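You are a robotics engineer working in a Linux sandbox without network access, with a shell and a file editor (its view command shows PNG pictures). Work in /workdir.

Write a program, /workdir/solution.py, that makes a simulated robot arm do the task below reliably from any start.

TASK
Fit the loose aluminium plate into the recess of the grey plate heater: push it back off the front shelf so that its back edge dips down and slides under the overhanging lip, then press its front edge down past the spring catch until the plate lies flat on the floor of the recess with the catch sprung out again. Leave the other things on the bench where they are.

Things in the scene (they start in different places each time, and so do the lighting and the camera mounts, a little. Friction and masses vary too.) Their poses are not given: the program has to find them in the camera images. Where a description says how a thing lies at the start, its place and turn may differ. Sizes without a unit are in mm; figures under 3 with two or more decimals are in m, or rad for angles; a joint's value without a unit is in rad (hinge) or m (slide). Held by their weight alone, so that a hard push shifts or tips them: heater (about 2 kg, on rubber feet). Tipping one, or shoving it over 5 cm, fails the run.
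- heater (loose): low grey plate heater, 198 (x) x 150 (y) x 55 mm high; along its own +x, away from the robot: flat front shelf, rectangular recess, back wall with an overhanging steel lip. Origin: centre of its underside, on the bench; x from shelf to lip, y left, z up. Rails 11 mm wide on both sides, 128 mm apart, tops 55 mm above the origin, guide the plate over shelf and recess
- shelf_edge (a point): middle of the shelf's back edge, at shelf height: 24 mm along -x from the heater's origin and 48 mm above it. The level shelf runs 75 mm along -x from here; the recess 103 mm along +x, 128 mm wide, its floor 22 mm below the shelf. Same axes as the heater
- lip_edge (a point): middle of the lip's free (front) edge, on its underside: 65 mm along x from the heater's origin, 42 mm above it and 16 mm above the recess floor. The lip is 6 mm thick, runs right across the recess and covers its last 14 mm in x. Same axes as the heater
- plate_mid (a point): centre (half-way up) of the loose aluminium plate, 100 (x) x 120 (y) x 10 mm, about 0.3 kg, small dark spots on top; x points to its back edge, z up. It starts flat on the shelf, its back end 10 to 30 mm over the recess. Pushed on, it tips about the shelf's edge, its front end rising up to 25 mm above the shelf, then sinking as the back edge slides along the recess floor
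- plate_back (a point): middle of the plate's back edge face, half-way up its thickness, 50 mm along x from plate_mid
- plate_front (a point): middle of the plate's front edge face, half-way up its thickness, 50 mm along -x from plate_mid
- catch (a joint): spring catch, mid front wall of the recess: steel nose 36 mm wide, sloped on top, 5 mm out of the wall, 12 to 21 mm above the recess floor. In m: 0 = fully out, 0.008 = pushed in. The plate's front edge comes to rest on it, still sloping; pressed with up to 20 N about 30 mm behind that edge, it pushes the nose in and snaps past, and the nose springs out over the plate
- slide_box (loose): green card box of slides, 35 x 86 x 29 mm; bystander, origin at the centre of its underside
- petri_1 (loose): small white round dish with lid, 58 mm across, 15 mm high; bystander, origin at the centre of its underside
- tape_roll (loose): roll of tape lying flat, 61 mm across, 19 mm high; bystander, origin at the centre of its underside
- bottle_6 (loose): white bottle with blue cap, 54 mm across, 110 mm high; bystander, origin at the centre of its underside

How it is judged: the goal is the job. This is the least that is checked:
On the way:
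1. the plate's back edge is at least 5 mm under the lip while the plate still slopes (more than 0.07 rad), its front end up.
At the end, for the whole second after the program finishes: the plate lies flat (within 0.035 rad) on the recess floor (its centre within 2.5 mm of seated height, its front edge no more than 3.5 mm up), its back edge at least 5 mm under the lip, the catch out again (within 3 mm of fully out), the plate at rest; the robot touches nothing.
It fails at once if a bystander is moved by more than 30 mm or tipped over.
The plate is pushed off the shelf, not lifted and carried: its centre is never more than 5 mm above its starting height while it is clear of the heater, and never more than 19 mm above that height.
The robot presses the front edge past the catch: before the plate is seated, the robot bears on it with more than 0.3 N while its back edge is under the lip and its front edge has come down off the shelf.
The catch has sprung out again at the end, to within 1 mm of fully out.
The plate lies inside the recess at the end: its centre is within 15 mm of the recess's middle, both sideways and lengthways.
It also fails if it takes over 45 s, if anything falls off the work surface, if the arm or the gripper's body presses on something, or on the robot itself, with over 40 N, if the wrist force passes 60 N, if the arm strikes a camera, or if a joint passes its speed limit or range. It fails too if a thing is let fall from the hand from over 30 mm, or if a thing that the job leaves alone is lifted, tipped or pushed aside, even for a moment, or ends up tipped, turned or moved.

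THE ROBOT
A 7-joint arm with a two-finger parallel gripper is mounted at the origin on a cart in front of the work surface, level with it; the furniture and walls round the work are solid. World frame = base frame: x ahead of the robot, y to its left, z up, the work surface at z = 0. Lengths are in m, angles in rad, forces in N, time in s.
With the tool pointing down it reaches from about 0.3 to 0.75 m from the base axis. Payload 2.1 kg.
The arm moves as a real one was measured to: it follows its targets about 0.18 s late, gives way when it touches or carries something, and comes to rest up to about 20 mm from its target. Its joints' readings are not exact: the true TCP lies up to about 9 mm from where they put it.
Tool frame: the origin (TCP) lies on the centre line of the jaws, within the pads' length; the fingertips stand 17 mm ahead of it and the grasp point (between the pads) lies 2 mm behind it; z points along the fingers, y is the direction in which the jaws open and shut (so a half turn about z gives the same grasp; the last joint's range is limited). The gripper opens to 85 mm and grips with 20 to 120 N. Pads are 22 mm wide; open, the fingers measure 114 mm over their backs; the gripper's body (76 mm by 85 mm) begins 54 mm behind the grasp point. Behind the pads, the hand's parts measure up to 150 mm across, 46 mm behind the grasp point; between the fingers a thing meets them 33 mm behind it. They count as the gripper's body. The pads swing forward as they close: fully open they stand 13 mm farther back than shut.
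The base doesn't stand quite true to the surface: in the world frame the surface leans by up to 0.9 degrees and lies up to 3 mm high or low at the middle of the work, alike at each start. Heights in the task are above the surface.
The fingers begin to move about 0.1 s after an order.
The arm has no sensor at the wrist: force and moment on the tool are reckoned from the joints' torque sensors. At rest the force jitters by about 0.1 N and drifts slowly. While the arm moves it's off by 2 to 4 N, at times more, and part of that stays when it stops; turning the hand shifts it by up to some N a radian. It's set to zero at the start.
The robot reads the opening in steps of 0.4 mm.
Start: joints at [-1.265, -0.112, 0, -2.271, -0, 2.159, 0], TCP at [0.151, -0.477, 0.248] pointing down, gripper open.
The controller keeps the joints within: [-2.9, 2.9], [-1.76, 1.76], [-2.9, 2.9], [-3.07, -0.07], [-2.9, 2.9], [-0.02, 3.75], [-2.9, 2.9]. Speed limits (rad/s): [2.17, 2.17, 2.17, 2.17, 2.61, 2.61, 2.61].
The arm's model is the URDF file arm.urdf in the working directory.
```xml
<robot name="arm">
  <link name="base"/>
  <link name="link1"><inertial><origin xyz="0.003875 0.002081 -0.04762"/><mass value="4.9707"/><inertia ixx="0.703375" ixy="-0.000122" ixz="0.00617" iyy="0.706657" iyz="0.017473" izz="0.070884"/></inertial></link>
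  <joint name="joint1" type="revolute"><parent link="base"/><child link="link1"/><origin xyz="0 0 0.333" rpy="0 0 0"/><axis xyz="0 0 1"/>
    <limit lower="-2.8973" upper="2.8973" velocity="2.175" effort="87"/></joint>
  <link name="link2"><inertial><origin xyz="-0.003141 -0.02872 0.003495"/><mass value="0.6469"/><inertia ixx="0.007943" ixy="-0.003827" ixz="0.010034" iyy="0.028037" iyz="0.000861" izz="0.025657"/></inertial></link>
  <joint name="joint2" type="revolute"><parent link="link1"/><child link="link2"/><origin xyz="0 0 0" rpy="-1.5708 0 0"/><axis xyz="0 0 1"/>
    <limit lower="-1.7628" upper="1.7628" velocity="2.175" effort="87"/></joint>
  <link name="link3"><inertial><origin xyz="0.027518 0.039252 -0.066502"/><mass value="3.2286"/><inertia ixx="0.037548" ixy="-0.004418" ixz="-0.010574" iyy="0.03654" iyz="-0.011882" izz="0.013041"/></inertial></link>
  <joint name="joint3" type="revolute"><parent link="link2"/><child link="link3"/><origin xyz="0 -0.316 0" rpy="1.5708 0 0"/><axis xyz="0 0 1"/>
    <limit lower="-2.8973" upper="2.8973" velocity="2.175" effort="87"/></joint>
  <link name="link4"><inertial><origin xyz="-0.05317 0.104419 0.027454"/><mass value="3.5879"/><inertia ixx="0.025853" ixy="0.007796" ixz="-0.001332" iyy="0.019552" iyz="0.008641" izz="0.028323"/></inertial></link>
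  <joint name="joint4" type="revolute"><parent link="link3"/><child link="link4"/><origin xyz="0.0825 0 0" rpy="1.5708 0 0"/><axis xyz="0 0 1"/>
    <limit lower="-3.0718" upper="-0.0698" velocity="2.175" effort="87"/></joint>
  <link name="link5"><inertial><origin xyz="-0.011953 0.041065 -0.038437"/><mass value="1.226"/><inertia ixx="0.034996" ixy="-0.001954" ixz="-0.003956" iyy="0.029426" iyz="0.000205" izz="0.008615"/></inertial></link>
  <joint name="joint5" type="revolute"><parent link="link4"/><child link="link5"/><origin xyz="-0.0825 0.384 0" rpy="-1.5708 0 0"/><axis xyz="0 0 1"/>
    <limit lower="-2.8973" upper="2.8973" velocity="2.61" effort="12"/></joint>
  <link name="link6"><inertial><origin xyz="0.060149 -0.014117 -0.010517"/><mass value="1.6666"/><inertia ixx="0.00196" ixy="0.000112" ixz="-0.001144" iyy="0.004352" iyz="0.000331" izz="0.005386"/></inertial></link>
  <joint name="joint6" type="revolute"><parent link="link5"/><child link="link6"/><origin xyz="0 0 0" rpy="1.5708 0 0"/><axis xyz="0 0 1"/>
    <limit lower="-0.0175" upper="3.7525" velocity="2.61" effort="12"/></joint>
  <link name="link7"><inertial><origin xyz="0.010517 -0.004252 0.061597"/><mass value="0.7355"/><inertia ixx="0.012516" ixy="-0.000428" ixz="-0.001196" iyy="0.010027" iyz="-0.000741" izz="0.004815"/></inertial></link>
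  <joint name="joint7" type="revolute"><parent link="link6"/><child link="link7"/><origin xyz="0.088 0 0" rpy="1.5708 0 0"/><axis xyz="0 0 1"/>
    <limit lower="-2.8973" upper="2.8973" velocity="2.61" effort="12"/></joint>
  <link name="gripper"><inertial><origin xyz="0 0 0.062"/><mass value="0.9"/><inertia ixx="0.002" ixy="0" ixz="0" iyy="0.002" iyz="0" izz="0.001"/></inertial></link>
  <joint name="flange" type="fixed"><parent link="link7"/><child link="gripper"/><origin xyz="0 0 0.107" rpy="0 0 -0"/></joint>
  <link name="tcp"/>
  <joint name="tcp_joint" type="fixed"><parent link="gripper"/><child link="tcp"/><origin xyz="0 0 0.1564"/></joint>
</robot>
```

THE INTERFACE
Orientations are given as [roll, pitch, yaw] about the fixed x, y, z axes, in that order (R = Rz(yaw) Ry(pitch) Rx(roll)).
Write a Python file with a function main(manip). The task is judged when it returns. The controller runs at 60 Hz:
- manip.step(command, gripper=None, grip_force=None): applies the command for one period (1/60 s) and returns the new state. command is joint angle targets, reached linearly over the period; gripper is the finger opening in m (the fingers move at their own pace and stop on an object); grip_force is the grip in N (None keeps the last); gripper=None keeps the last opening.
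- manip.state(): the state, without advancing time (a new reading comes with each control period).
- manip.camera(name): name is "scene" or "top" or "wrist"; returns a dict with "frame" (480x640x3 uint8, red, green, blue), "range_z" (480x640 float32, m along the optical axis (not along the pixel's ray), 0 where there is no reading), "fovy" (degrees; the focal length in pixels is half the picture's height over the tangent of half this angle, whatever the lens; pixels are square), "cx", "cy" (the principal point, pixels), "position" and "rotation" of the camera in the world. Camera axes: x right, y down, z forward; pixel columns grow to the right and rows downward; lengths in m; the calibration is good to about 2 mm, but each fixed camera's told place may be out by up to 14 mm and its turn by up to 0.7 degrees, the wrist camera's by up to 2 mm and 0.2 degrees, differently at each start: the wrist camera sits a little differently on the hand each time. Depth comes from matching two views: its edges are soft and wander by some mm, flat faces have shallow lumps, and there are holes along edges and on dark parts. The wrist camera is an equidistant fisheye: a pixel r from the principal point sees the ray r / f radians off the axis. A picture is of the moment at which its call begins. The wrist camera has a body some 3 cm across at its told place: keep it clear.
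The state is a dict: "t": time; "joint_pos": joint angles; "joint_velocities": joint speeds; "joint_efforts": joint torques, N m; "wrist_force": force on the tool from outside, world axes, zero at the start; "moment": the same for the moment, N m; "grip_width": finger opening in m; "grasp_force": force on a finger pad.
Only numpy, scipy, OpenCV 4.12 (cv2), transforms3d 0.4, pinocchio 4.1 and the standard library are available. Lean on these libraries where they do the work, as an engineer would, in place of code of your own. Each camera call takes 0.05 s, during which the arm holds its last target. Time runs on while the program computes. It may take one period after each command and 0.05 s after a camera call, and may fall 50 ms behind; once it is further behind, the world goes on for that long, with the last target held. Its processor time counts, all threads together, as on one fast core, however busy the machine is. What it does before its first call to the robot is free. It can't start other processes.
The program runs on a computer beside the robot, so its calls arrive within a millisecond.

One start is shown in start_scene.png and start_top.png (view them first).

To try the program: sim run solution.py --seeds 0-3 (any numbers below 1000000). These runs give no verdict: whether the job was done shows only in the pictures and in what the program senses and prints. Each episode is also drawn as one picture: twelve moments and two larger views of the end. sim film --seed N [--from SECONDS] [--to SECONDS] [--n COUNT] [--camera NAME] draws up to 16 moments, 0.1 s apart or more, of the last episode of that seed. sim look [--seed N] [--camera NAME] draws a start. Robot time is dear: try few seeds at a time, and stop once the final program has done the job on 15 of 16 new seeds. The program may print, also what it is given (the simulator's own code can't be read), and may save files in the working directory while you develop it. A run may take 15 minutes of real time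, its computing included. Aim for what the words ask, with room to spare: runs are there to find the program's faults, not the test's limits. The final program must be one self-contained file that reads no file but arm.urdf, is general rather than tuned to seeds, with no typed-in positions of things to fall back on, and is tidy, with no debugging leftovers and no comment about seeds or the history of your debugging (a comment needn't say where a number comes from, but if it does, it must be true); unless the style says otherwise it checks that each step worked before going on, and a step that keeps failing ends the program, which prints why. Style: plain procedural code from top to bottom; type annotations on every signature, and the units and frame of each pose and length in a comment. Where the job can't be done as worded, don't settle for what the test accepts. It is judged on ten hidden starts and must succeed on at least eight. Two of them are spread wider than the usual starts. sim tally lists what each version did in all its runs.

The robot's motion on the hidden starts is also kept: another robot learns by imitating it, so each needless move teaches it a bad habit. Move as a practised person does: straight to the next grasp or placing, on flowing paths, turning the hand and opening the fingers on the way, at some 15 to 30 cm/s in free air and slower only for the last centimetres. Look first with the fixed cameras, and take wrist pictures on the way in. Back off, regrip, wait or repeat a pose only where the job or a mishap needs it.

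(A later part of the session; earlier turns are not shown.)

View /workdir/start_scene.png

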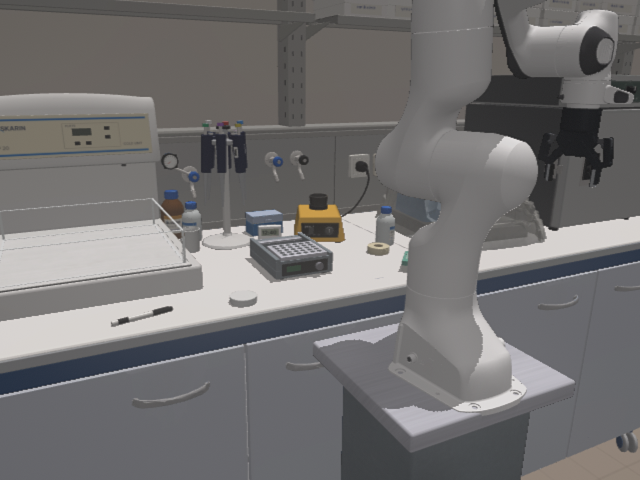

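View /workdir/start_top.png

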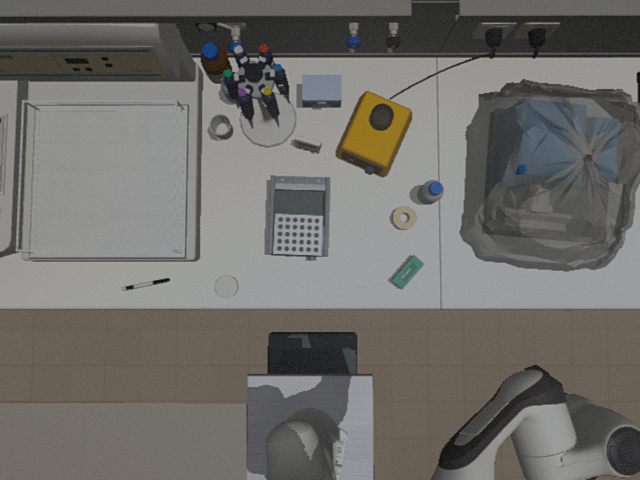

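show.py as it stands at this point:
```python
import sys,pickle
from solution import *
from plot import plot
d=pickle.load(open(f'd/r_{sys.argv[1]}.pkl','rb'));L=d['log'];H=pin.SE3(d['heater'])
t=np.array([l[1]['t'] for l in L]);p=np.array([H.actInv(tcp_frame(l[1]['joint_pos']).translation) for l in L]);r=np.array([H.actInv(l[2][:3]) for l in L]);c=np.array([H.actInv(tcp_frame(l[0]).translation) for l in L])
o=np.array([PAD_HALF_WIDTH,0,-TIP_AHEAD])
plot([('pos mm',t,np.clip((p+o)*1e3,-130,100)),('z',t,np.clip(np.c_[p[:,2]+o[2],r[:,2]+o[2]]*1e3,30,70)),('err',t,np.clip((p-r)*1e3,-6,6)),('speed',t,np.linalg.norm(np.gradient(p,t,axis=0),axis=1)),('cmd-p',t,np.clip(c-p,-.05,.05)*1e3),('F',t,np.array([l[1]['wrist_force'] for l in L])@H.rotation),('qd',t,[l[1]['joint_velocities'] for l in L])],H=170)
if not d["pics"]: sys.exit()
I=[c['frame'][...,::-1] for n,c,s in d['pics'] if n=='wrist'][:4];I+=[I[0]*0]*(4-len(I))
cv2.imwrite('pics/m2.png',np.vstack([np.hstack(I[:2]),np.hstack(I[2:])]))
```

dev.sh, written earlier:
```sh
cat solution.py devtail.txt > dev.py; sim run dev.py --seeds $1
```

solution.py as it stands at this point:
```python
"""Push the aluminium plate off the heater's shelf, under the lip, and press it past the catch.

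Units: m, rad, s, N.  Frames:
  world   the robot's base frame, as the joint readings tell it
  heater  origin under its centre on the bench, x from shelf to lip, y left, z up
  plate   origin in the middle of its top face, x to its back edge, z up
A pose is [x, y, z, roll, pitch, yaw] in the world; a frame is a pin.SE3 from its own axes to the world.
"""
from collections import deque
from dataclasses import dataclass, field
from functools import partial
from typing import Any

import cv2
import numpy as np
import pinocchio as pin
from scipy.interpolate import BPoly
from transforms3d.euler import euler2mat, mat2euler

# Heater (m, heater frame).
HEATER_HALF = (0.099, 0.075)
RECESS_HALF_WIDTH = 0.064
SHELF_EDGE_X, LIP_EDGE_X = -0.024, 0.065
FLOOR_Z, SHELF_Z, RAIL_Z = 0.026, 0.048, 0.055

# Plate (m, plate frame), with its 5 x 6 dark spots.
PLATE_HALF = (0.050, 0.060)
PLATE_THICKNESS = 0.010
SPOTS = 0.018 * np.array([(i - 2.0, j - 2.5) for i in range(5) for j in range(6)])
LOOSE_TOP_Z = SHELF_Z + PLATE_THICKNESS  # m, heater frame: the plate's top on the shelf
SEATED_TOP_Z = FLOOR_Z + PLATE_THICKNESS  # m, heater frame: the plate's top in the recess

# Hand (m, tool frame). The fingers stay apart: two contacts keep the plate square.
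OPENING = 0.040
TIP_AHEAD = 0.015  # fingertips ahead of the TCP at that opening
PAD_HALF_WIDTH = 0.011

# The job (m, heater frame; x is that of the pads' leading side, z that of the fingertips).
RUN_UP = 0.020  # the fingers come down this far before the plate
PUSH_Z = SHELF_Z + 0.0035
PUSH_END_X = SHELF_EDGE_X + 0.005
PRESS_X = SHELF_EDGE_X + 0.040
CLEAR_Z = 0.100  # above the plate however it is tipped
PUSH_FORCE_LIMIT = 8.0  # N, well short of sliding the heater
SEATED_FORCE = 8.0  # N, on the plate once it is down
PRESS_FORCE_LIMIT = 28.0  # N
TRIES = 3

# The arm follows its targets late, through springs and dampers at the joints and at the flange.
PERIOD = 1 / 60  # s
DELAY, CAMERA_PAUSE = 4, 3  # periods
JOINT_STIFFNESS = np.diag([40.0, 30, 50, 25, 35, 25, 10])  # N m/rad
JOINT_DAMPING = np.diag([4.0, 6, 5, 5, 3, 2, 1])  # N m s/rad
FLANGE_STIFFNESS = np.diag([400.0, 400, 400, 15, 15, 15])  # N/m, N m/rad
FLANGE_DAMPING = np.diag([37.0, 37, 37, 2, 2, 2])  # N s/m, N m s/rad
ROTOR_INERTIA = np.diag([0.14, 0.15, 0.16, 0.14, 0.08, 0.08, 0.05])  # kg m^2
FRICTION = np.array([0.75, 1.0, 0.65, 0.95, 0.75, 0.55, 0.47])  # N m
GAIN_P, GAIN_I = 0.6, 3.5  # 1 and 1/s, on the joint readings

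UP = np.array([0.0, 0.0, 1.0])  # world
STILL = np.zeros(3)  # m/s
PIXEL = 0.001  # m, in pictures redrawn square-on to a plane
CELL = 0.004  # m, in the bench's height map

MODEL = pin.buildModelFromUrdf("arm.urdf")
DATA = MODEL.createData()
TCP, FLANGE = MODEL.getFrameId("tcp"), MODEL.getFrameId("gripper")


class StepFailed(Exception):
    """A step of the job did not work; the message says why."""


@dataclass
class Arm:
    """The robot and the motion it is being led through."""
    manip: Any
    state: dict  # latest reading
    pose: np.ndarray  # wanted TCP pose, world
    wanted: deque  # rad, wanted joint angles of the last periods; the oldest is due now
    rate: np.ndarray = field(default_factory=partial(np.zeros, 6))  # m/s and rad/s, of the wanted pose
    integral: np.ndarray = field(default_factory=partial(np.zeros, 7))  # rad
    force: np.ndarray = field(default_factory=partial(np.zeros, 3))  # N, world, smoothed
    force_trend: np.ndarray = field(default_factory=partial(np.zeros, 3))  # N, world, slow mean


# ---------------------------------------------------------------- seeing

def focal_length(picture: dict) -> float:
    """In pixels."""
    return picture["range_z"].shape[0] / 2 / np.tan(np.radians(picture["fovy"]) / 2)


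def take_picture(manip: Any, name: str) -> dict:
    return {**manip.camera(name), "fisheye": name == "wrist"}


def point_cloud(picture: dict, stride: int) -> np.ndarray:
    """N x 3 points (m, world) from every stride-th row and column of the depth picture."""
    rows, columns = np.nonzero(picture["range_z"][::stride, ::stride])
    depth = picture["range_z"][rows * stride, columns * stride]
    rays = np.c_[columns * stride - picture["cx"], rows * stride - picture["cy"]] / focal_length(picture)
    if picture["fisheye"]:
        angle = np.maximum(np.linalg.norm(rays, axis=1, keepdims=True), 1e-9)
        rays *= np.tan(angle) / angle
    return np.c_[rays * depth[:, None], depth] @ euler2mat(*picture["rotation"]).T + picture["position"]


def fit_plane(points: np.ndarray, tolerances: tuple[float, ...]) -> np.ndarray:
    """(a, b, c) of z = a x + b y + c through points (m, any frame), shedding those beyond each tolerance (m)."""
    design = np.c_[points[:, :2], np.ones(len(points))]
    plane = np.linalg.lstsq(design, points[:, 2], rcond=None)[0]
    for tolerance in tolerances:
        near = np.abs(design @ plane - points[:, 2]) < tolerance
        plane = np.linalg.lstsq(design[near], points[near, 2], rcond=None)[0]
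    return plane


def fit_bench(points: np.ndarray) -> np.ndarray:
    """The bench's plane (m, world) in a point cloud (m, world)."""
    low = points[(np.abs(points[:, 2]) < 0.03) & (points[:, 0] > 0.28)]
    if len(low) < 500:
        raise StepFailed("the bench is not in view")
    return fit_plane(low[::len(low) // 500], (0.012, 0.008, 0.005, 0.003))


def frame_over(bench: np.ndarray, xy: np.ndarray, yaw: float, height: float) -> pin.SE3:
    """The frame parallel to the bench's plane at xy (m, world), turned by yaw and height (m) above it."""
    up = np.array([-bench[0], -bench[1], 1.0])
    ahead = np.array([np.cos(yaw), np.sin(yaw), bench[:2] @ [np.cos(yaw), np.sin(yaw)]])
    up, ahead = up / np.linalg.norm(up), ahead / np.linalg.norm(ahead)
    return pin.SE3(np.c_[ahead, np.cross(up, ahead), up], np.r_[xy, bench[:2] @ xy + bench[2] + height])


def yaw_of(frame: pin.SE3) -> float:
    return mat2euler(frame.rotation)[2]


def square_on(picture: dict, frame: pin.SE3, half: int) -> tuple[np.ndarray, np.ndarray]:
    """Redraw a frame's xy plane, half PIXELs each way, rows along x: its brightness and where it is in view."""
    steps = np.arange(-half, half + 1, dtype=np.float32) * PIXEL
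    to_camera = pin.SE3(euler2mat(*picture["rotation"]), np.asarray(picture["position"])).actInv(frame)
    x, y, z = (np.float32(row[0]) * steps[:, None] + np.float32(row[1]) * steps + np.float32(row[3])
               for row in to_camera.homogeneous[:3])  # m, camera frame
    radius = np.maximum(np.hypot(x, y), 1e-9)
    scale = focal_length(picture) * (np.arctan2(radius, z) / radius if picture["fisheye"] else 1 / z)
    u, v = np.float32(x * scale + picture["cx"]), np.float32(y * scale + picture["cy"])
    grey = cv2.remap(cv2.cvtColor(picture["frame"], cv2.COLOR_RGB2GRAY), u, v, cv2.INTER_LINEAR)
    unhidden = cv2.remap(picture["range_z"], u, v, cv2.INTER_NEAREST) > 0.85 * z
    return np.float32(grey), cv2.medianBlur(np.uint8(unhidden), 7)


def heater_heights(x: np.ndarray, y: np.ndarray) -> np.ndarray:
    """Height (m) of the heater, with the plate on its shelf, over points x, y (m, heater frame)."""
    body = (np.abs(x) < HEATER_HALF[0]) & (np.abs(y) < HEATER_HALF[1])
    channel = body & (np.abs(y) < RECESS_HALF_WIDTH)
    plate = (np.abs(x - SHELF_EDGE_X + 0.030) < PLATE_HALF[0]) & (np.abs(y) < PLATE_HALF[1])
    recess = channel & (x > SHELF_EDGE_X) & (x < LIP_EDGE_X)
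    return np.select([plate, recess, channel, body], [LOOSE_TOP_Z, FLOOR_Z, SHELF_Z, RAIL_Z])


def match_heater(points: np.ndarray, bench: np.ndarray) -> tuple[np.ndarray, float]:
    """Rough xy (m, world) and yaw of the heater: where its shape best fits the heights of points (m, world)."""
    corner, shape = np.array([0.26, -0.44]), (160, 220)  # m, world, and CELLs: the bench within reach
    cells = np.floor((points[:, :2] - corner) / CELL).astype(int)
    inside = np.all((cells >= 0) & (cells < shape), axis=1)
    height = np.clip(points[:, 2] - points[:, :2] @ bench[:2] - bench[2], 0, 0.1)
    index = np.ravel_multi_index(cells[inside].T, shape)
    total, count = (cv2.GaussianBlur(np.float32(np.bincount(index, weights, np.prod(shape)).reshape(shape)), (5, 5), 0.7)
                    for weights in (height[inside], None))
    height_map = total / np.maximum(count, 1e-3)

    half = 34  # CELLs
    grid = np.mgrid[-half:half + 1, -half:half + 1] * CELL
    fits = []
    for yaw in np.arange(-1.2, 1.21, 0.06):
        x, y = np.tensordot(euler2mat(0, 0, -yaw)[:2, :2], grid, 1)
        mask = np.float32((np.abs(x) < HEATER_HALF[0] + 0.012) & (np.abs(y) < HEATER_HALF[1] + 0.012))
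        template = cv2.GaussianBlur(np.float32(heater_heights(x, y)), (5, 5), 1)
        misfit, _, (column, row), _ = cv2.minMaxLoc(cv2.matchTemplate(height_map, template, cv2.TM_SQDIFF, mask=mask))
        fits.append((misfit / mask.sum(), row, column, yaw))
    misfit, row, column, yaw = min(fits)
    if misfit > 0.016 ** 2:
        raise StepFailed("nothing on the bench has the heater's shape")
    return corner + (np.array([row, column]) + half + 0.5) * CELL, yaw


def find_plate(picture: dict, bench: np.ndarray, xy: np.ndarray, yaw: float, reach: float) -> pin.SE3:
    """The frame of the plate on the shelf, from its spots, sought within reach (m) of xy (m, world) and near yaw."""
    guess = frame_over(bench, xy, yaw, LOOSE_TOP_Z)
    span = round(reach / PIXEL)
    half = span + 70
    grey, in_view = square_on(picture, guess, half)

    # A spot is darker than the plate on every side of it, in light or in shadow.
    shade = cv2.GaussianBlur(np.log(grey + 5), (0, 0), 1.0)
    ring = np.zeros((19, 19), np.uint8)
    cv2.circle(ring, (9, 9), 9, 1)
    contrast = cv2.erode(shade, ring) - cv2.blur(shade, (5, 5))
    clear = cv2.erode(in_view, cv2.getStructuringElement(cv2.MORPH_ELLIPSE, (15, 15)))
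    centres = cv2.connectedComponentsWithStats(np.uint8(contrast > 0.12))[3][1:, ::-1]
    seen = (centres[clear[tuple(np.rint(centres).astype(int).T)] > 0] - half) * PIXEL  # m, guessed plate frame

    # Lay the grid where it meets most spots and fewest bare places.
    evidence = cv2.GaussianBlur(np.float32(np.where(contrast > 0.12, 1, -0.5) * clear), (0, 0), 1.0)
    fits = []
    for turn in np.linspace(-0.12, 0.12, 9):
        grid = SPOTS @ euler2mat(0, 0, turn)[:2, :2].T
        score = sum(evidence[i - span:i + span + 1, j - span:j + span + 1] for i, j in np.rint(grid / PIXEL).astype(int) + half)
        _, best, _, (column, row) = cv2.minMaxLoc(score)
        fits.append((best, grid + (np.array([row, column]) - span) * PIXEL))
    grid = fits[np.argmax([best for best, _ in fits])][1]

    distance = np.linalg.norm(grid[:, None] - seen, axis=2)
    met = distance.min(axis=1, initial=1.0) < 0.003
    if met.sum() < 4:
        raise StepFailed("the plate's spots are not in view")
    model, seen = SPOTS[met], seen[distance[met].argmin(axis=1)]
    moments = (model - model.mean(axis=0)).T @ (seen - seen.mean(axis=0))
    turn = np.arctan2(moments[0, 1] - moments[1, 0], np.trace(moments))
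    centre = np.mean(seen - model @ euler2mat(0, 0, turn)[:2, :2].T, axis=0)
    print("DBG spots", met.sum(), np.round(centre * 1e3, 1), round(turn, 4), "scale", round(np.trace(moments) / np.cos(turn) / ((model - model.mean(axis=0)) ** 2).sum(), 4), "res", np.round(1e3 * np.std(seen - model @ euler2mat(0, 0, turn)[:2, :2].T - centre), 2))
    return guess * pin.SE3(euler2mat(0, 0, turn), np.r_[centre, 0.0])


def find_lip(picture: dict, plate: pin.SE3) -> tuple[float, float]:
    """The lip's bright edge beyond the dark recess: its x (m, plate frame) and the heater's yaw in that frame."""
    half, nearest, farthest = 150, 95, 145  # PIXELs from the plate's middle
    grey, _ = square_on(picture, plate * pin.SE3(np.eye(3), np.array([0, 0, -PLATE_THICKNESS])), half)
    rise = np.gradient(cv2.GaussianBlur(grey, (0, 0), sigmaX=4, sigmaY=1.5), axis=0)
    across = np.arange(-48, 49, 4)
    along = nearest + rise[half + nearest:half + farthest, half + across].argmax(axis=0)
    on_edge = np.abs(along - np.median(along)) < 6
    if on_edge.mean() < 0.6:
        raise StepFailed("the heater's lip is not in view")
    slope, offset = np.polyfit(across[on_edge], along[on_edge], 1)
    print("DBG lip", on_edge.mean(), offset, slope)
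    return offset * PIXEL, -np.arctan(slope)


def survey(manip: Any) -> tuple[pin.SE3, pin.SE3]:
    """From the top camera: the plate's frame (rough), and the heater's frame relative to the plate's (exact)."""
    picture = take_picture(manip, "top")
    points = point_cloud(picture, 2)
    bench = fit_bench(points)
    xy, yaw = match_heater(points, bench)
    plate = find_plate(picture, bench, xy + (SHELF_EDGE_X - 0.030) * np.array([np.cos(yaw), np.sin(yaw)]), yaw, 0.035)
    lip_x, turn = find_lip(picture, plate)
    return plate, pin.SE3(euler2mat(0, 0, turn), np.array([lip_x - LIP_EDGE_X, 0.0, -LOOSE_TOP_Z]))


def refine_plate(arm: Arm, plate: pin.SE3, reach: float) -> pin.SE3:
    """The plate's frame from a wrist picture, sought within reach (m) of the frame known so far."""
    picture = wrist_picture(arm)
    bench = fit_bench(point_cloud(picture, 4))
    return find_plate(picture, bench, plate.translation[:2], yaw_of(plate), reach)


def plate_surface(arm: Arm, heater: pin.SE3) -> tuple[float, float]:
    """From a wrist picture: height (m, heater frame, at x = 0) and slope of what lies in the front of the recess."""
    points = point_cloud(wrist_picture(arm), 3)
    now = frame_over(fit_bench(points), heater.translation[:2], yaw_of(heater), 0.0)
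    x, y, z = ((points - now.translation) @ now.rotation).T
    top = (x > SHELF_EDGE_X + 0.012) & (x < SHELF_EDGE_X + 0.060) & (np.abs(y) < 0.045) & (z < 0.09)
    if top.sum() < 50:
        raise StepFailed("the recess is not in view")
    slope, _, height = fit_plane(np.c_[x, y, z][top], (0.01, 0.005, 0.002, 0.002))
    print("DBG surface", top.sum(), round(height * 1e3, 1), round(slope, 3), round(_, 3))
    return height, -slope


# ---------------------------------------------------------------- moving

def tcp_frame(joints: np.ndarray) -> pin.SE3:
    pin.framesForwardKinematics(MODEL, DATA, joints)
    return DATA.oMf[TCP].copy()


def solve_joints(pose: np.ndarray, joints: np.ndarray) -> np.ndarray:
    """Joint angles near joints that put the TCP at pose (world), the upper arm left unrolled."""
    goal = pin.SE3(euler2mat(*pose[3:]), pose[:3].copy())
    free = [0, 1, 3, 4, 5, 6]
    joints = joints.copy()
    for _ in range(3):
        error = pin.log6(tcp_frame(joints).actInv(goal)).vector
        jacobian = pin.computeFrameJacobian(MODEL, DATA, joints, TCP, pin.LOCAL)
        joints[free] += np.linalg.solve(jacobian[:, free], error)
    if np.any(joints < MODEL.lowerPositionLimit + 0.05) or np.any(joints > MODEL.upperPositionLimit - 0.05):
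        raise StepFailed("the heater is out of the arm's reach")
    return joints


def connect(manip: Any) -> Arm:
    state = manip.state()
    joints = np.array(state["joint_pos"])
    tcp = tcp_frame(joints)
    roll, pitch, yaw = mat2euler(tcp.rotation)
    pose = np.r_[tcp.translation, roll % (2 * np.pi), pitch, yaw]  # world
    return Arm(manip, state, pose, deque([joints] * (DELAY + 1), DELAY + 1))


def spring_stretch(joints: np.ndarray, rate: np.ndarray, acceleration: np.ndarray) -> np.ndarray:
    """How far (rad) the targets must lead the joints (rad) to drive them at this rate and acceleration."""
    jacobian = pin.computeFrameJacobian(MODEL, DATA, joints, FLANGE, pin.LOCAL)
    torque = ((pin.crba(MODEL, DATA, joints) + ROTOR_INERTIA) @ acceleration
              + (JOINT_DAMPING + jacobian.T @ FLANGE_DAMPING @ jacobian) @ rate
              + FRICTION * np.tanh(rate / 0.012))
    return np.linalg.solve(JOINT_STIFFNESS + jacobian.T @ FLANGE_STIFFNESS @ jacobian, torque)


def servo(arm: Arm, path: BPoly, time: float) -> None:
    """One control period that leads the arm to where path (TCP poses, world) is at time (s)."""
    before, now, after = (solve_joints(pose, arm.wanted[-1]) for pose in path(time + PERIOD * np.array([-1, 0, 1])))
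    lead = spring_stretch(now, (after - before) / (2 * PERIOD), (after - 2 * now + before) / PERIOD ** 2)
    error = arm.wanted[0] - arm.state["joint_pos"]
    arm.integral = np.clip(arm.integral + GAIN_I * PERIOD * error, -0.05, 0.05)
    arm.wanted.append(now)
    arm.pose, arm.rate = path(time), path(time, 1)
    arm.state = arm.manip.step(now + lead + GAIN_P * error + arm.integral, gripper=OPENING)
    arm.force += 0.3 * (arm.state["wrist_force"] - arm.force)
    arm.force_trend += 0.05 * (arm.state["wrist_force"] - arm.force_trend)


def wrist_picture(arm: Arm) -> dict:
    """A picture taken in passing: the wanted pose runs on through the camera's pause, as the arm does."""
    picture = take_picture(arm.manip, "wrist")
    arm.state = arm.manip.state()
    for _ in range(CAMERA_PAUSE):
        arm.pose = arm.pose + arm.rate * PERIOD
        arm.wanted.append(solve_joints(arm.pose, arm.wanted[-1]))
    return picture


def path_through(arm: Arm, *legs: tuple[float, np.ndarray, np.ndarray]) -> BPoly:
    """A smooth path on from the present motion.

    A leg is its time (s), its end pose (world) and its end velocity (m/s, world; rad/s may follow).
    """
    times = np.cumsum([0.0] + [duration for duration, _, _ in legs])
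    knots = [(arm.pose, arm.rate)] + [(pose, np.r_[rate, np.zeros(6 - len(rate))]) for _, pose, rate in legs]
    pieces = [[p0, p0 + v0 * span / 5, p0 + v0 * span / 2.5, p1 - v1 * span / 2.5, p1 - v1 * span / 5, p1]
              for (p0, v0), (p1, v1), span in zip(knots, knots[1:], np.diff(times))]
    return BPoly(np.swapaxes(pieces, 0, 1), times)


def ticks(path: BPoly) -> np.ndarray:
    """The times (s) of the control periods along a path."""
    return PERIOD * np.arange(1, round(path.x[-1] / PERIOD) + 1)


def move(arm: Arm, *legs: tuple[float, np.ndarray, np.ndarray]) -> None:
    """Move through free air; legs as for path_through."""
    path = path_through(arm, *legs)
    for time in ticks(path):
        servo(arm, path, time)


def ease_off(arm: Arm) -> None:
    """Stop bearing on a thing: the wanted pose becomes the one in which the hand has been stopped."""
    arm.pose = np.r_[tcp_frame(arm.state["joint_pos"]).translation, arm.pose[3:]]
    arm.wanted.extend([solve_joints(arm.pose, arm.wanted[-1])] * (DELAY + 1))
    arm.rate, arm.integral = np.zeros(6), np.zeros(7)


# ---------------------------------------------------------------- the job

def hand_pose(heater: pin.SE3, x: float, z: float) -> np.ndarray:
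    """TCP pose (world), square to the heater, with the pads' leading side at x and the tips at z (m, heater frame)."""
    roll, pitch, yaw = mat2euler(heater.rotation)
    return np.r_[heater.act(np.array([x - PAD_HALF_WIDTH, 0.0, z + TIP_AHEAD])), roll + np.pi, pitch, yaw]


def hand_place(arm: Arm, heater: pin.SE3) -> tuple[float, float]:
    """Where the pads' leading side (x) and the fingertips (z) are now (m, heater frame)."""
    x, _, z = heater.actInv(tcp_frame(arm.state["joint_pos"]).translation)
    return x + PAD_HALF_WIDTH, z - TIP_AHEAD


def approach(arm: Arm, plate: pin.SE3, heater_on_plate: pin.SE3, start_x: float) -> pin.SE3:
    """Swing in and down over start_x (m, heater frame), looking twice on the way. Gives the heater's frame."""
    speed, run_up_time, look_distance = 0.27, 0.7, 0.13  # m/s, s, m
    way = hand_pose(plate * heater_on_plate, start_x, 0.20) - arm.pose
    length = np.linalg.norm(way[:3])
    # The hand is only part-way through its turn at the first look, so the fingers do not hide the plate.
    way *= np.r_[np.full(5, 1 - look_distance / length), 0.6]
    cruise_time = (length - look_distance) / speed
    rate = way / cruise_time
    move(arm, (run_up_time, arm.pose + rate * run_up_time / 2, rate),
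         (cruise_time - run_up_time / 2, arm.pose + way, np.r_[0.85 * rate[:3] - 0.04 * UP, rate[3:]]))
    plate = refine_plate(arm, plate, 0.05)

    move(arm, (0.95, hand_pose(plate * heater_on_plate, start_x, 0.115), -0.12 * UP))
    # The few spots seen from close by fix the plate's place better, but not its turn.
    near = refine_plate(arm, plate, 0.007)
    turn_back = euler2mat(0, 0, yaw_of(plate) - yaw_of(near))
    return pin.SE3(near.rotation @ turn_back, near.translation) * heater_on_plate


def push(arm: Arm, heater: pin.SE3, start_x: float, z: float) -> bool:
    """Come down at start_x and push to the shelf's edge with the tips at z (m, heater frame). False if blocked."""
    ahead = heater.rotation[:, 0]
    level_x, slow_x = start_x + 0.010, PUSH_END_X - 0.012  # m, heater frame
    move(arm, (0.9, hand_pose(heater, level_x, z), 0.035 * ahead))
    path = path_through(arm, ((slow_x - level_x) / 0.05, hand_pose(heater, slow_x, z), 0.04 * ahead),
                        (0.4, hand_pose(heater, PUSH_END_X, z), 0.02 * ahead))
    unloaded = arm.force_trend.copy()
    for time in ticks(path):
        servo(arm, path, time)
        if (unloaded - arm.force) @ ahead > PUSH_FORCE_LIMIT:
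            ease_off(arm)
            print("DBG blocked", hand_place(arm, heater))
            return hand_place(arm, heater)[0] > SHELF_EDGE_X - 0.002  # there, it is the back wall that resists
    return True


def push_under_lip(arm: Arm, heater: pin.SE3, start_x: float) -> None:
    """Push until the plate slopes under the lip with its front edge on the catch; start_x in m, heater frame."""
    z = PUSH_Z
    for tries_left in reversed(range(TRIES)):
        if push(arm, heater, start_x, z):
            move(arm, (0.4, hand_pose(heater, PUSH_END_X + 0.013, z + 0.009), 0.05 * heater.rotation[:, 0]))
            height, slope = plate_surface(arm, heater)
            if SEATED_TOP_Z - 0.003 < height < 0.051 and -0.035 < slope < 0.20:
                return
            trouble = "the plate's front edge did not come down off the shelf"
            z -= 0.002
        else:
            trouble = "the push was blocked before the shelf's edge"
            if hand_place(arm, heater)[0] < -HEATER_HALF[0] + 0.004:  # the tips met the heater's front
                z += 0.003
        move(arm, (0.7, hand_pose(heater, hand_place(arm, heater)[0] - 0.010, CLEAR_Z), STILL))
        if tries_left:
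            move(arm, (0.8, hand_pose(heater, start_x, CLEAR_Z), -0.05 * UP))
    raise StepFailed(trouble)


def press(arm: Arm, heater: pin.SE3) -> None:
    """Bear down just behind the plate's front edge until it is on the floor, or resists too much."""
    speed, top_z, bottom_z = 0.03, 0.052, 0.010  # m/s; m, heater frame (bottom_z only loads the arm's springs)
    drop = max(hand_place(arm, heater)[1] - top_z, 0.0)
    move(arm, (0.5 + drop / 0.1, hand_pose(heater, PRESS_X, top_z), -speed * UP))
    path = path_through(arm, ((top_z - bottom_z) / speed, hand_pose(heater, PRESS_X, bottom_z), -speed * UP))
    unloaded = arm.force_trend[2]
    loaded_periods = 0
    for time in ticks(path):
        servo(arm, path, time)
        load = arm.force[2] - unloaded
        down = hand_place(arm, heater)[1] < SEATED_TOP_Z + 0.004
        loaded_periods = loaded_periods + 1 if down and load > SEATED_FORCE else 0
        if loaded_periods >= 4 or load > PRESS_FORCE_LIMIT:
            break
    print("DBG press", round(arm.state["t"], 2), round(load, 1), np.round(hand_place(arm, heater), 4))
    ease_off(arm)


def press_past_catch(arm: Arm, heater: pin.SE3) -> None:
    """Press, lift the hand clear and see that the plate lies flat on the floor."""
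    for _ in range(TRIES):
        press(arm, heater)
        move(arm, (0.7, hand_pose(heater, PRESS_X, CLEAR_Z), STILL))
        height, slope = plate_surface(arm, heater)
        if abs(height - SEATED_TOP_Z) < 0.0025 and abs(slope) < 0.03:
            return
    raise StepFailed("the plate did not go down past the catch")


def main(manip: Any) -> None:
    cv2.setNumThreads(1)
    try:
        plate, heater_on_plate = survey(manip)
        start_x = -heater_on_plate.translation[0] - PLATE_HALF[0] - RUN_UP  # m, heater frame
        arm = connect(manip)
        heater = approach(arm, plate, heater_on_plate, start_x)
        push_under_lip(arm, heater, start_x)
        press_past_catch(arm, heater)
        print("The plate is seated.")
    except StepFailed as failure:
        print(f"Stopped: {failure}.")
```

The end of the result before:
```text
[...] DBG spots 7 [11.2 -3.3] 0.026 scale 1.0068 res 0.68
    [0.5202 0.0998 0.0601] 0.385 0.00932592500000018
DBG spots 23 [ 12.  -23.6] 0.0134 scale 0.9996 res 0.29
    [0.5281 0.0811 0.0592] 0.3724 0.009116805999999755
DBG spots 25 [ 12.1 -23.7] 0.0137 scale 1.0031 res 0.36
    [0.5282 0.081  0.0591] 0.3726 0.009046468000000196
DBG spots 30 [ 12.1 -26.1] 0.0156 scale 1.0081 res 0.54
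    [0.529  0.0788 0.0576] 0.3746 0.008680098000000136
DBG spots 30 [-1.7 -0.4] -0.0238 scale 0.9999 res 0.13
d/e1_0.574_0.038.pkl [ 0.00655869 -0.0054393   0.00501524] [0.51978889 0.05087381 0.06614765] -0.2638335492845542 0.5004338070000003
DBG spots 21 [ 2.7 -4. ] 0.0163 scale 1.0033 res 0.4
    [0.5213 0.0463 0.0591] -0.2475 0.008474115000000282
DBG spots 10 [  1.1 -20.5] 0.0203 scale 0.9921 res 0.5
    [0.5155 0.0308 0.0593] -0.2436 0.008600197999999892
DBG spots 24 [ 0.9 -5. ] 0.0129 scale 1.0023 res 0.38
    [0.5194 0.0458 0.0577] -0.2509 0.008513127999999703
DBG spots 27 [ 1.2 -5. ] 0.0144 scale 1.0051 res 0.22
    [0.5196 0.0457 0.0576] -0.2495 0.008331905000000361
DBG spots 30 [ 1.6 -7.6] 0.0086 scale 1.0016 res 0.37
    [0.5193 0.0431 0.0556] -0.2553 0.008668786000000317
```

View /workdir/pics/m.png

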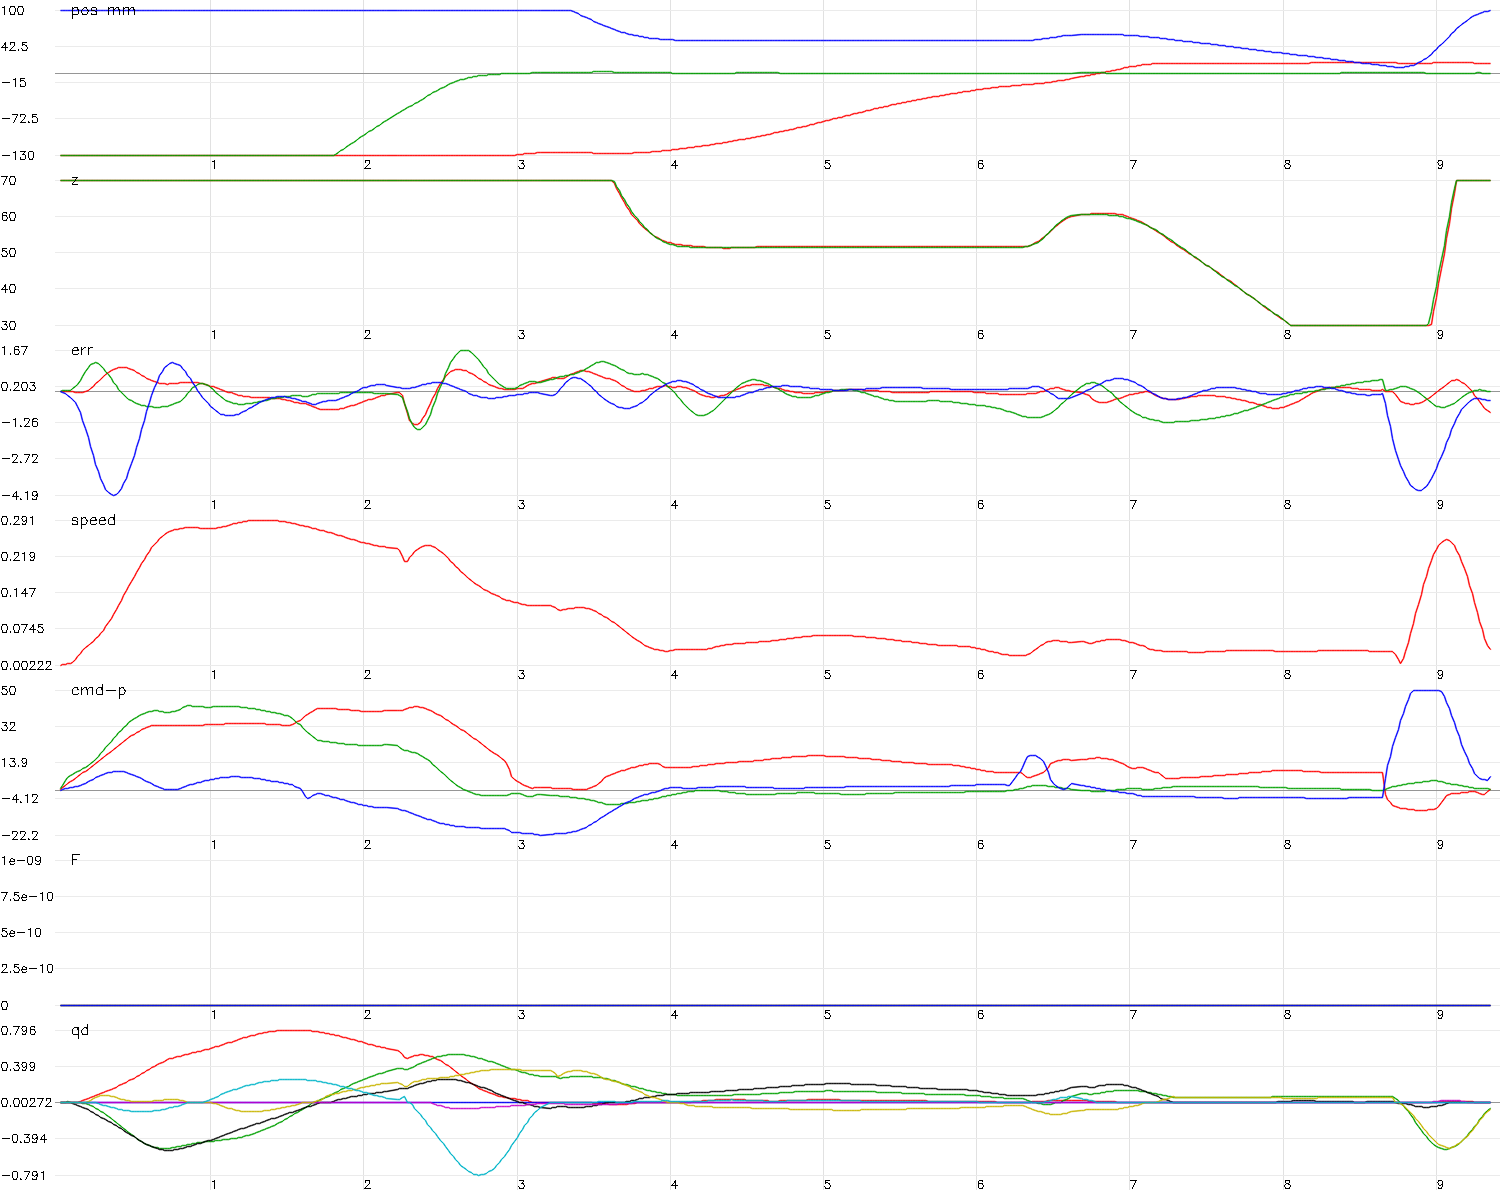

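```bash
cd /workdir; bash dev.sh 2-5
```

```text
seed 2: stopped at 3.37 s: the program stopped with an error, or used up its computing time (3.37 s, 0.12 s of it while the program computed)
  peaks (forces smoothed over 0.04 s; joint_speed as a share of its limit): {'wrist_N': 0.97, 'joint_speed': 0.36}
  printed:
    Traceback (most recent call last):
      File "/workdir/dev.py", line 496, in main
        try:_main(p)
            ~~~~~^^^
      File "/workdir/dev.py", line 473, in main
        heater = approach(arm, plate, heater_on_plate, start_x)
      File "/workdir/dev.py", line 493, in approach
        r=_approach(arm,*a);arm.manip.heater=r[0];return r
                                             ~^^^
    TypeError: 'SE3' object is not subscriptable
    DBG spots 30 [-1.7 -0.4] -0.0239 scale 0.9998 res 0.13
    DBG lip 1.0 117.00000000000004 -0.024230769230769524
    DBG spots 30 [ 2.2 -6.3] 0.0128 scale 1.0034 res 0.13
    DBG spots 14 [-1.4  3.1] 0.007 scale 0.993 res 0.67
    key 41163
seed 3: stopped at 3.43 s: the program stopped with an error, or used up its computing time (3.43 s, 0.12 s of it while the program computed)
  peaks (forces smoothed over 0.04 s; joint_speed as a share of its limit): {'wrist_N': 0.97, 'joint_speed': 0.37}
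  printed:
    Traceback (most recent call last):
      File "/workdir/dev.py", line 496, in main
        try:_main(p)
            ~~~~~^^^
      File "/workdir/dev.py", line 473, in main
        heater = approach(arm, plate, heater_on_plate, start_x)
      File "/workdir/dev.py", line 493, in approach
        r=_approach(arm,*a);arm.manip.heater=r[0];return r
                                             ~^^^
    TypeError: 'SE3' object is not subscriptable
    DBG spots 30 [-6.7 -6. ] 0.0331 scale 1.0025 res 0.21
    DBG lip 1.0 127.44000000000003 -0.014807692307692334
    DBG spots 30 [7.7 7. ] 0.0064 scale 0.9975 res 0.17
    DBG spots 13 [0.7 4.1] 0.0126 scale 0.9867 res 0.59
    key 42596
seed 4: stopped at 3.14 s: the program stopped with an error, or used up its computing time (3.14 s, 0.11 s of it while the program computed)
  peaks (forces smoothed over 0.04 s; joint_speed as a share of its limit): {'wrist_N': 0.95, 'joint_speed': 0.35}
  printed:
    Traceback (most recent call last):
      File "/workdir/dev.py", line 496, in main
        try:_main(p)
            ~~~~~^^^
      File "/workdir/dev.py", line 473, in main
        heater = approach(arm, plate, heater_on_plate, start_x)
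      File "/workdir/dev.py", line 493, in approach
        r=_approach(arm,*a);arm.manip.heater=r[0];return r
                                             ~^^^
    TypeError: 'SE3' object is not subscriptable
    DBG spots 30 [ 1.7 -2.9] -0.033 scale 1.0012 res 0.13
    DBG lip 1.0 116.92000000000004 -0.021730769230769578
    DBG spots 30 [18.4 -4. ] 0.0221 scale 0.9991 res 0.12
    DBG spots 10 [0.4 4.4] 0.0042 scale 0.9957 res 0.49
    key 42219
seed 5: stopped at 3.23 s: the program stopped with an error, or used up its computing time (3.23 s, 0.12 s of it while the program computed)
  peaks (forces smoothed over 0.04 s; joint_speed as a share of its limit): {'wrist_N': 0.96, 'joint_speed': 0.36}
  printed:
    Traceback (most recent call last):
      File "/workdir/dev.py", line 496, in main
        try:_main(p)
            ~~~~~^^^
      File "/workdir/dev.py", line 473, in main
        heater = approach(arm, plate, heater_on_plate, start_x)
      File "/workdir/dev.py", line 493, in approach
        r=_approach(arm,*a);arm.manip.heater=r[0];return r
                                             ~^^^
    TypeError: 'SE3' object is not subscriptable
    DBG spots 30 [-4.6 -3.5] -0.0152 scale 1.0005 res 0.13
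    DBG lip 1.0 128.04000000000008 -0.022692307692307716
    DBG spots 30 [ 8.7 -1.2] 0.0182 scale 1.0081 res 0.25
    DBG spots 12 [-0.4  3. ] 0.0127 scale 0.9878 res 0.59
    key 39912
seed 2 drawn, picture: /workdir/pics/film_11_2.png
seed 3 drawn, picture: /workdir/pics/film_11_3.png
seed 4 drawn, picture: /workdir/pics/film_11_4.png
seed 5 drawn, picture: /workdir/pics/film_11_5.png
4 run
```

```bash
cd /workdir; sed -i 's/heater=r\[0\]/heater=r/' devtail.txt; sed -i 's/plate, 0.007)/plate, 0.008)/' solution.py; bash dev.sh 2-4; python3 show.py 41163
```

View /workdir/pics/m.png

View /workdir/pics/m2.png

```text
seed 2: ran (10.05 s, 0.12 s of it while the program computed)
  peaks (forces smoothed over 0.04 s; joint_speed as a share of its limit): {'wrist_N': 20.72, 'joint_speed': 0.36}
  printed:
    DBG spots 30 [-1.7 -0.4] -0.0239 scale 0.9998 res 0.13
    DBG lip 1.0 117.00000000000004 -0.024230769230769524
    DBG spots 30 [ 2.2 -6.3] 0.0128 scale 1.0034 res 0.13
    DBG spots 14 [-1.4  3.1] 0.007 scale 0.993 res 0.67
    DBG surface 723 48.2 -0.15 -0.001
    DBG press 8.0 8.5 [0.0166 0.0363]
    DBG surface 1157 36.6 0.001 -0.0
    The plate is seated.
    key 41163
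seed 3: ran (10.45 s, 0.12 s of it while the program computed)
  peaks (forces smoothed over 0.04 s; joint_speed as a share of its limit): {'wrist_N': 14.52, 'joint_speed': 0.37}
  printed:
    DBG spots 30 [-6.7 -6. ] 0.0331 scale 1.0025 res 0.21
    DBG lip 1.0 127.44000000000003 -0.014807692307692334
    DBG spots 30 [7.7 7. ] 0.0064 scale 0.9975 res 0.17
    DBG spots 13 [0.7 4.1] 0.0126 scale 0.9867 res 0.59
    DBG surface 733 47.6 -0.147 -0.004
    DBG press 8.4 9.0 [0.0167 0.034 ]
    DBG surface 1137 36.4 0.0 -0.0
    The plate is seated.
    key 42596
seed 4: ran (9.91 s, 0.11 s of it while the program computed)
  peaks (forces smoothed over 0.04 s; joint_speed as a share of its limit): {'wrist_N': 18.44, 'joint_speed': 0.35}
  printed:
    DBG spots 30 [ 1.7 -2.9] -0.033 scale 1.0012 res 0.13
    DBG lip 1.0 116.92000000000004 -0.021730769230769578
    DBG spots 30 [18.4 -4. ] 0.0221 scale 0.9991 res 0.12
    DBG spots 10 [0.4 4.4] 0.0042 scale 0.9957 res 0.49
    DBG surface 727 48.6 -0.16 0.0
    DBG press 7.86 8.4 [0.017  0.0362]
    DBG surface 1145 36.3 -0.001 -0.001
    The plate is seated.
    key 42219
seed 2 drawn, picture: /workdir/pics/film_14_2.png
seed 3 drawn, picture: /workdir/pics/film_14_3.png
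seed 4 drawn, picture: /workdir/pics/film_14_4.png
3 run
```

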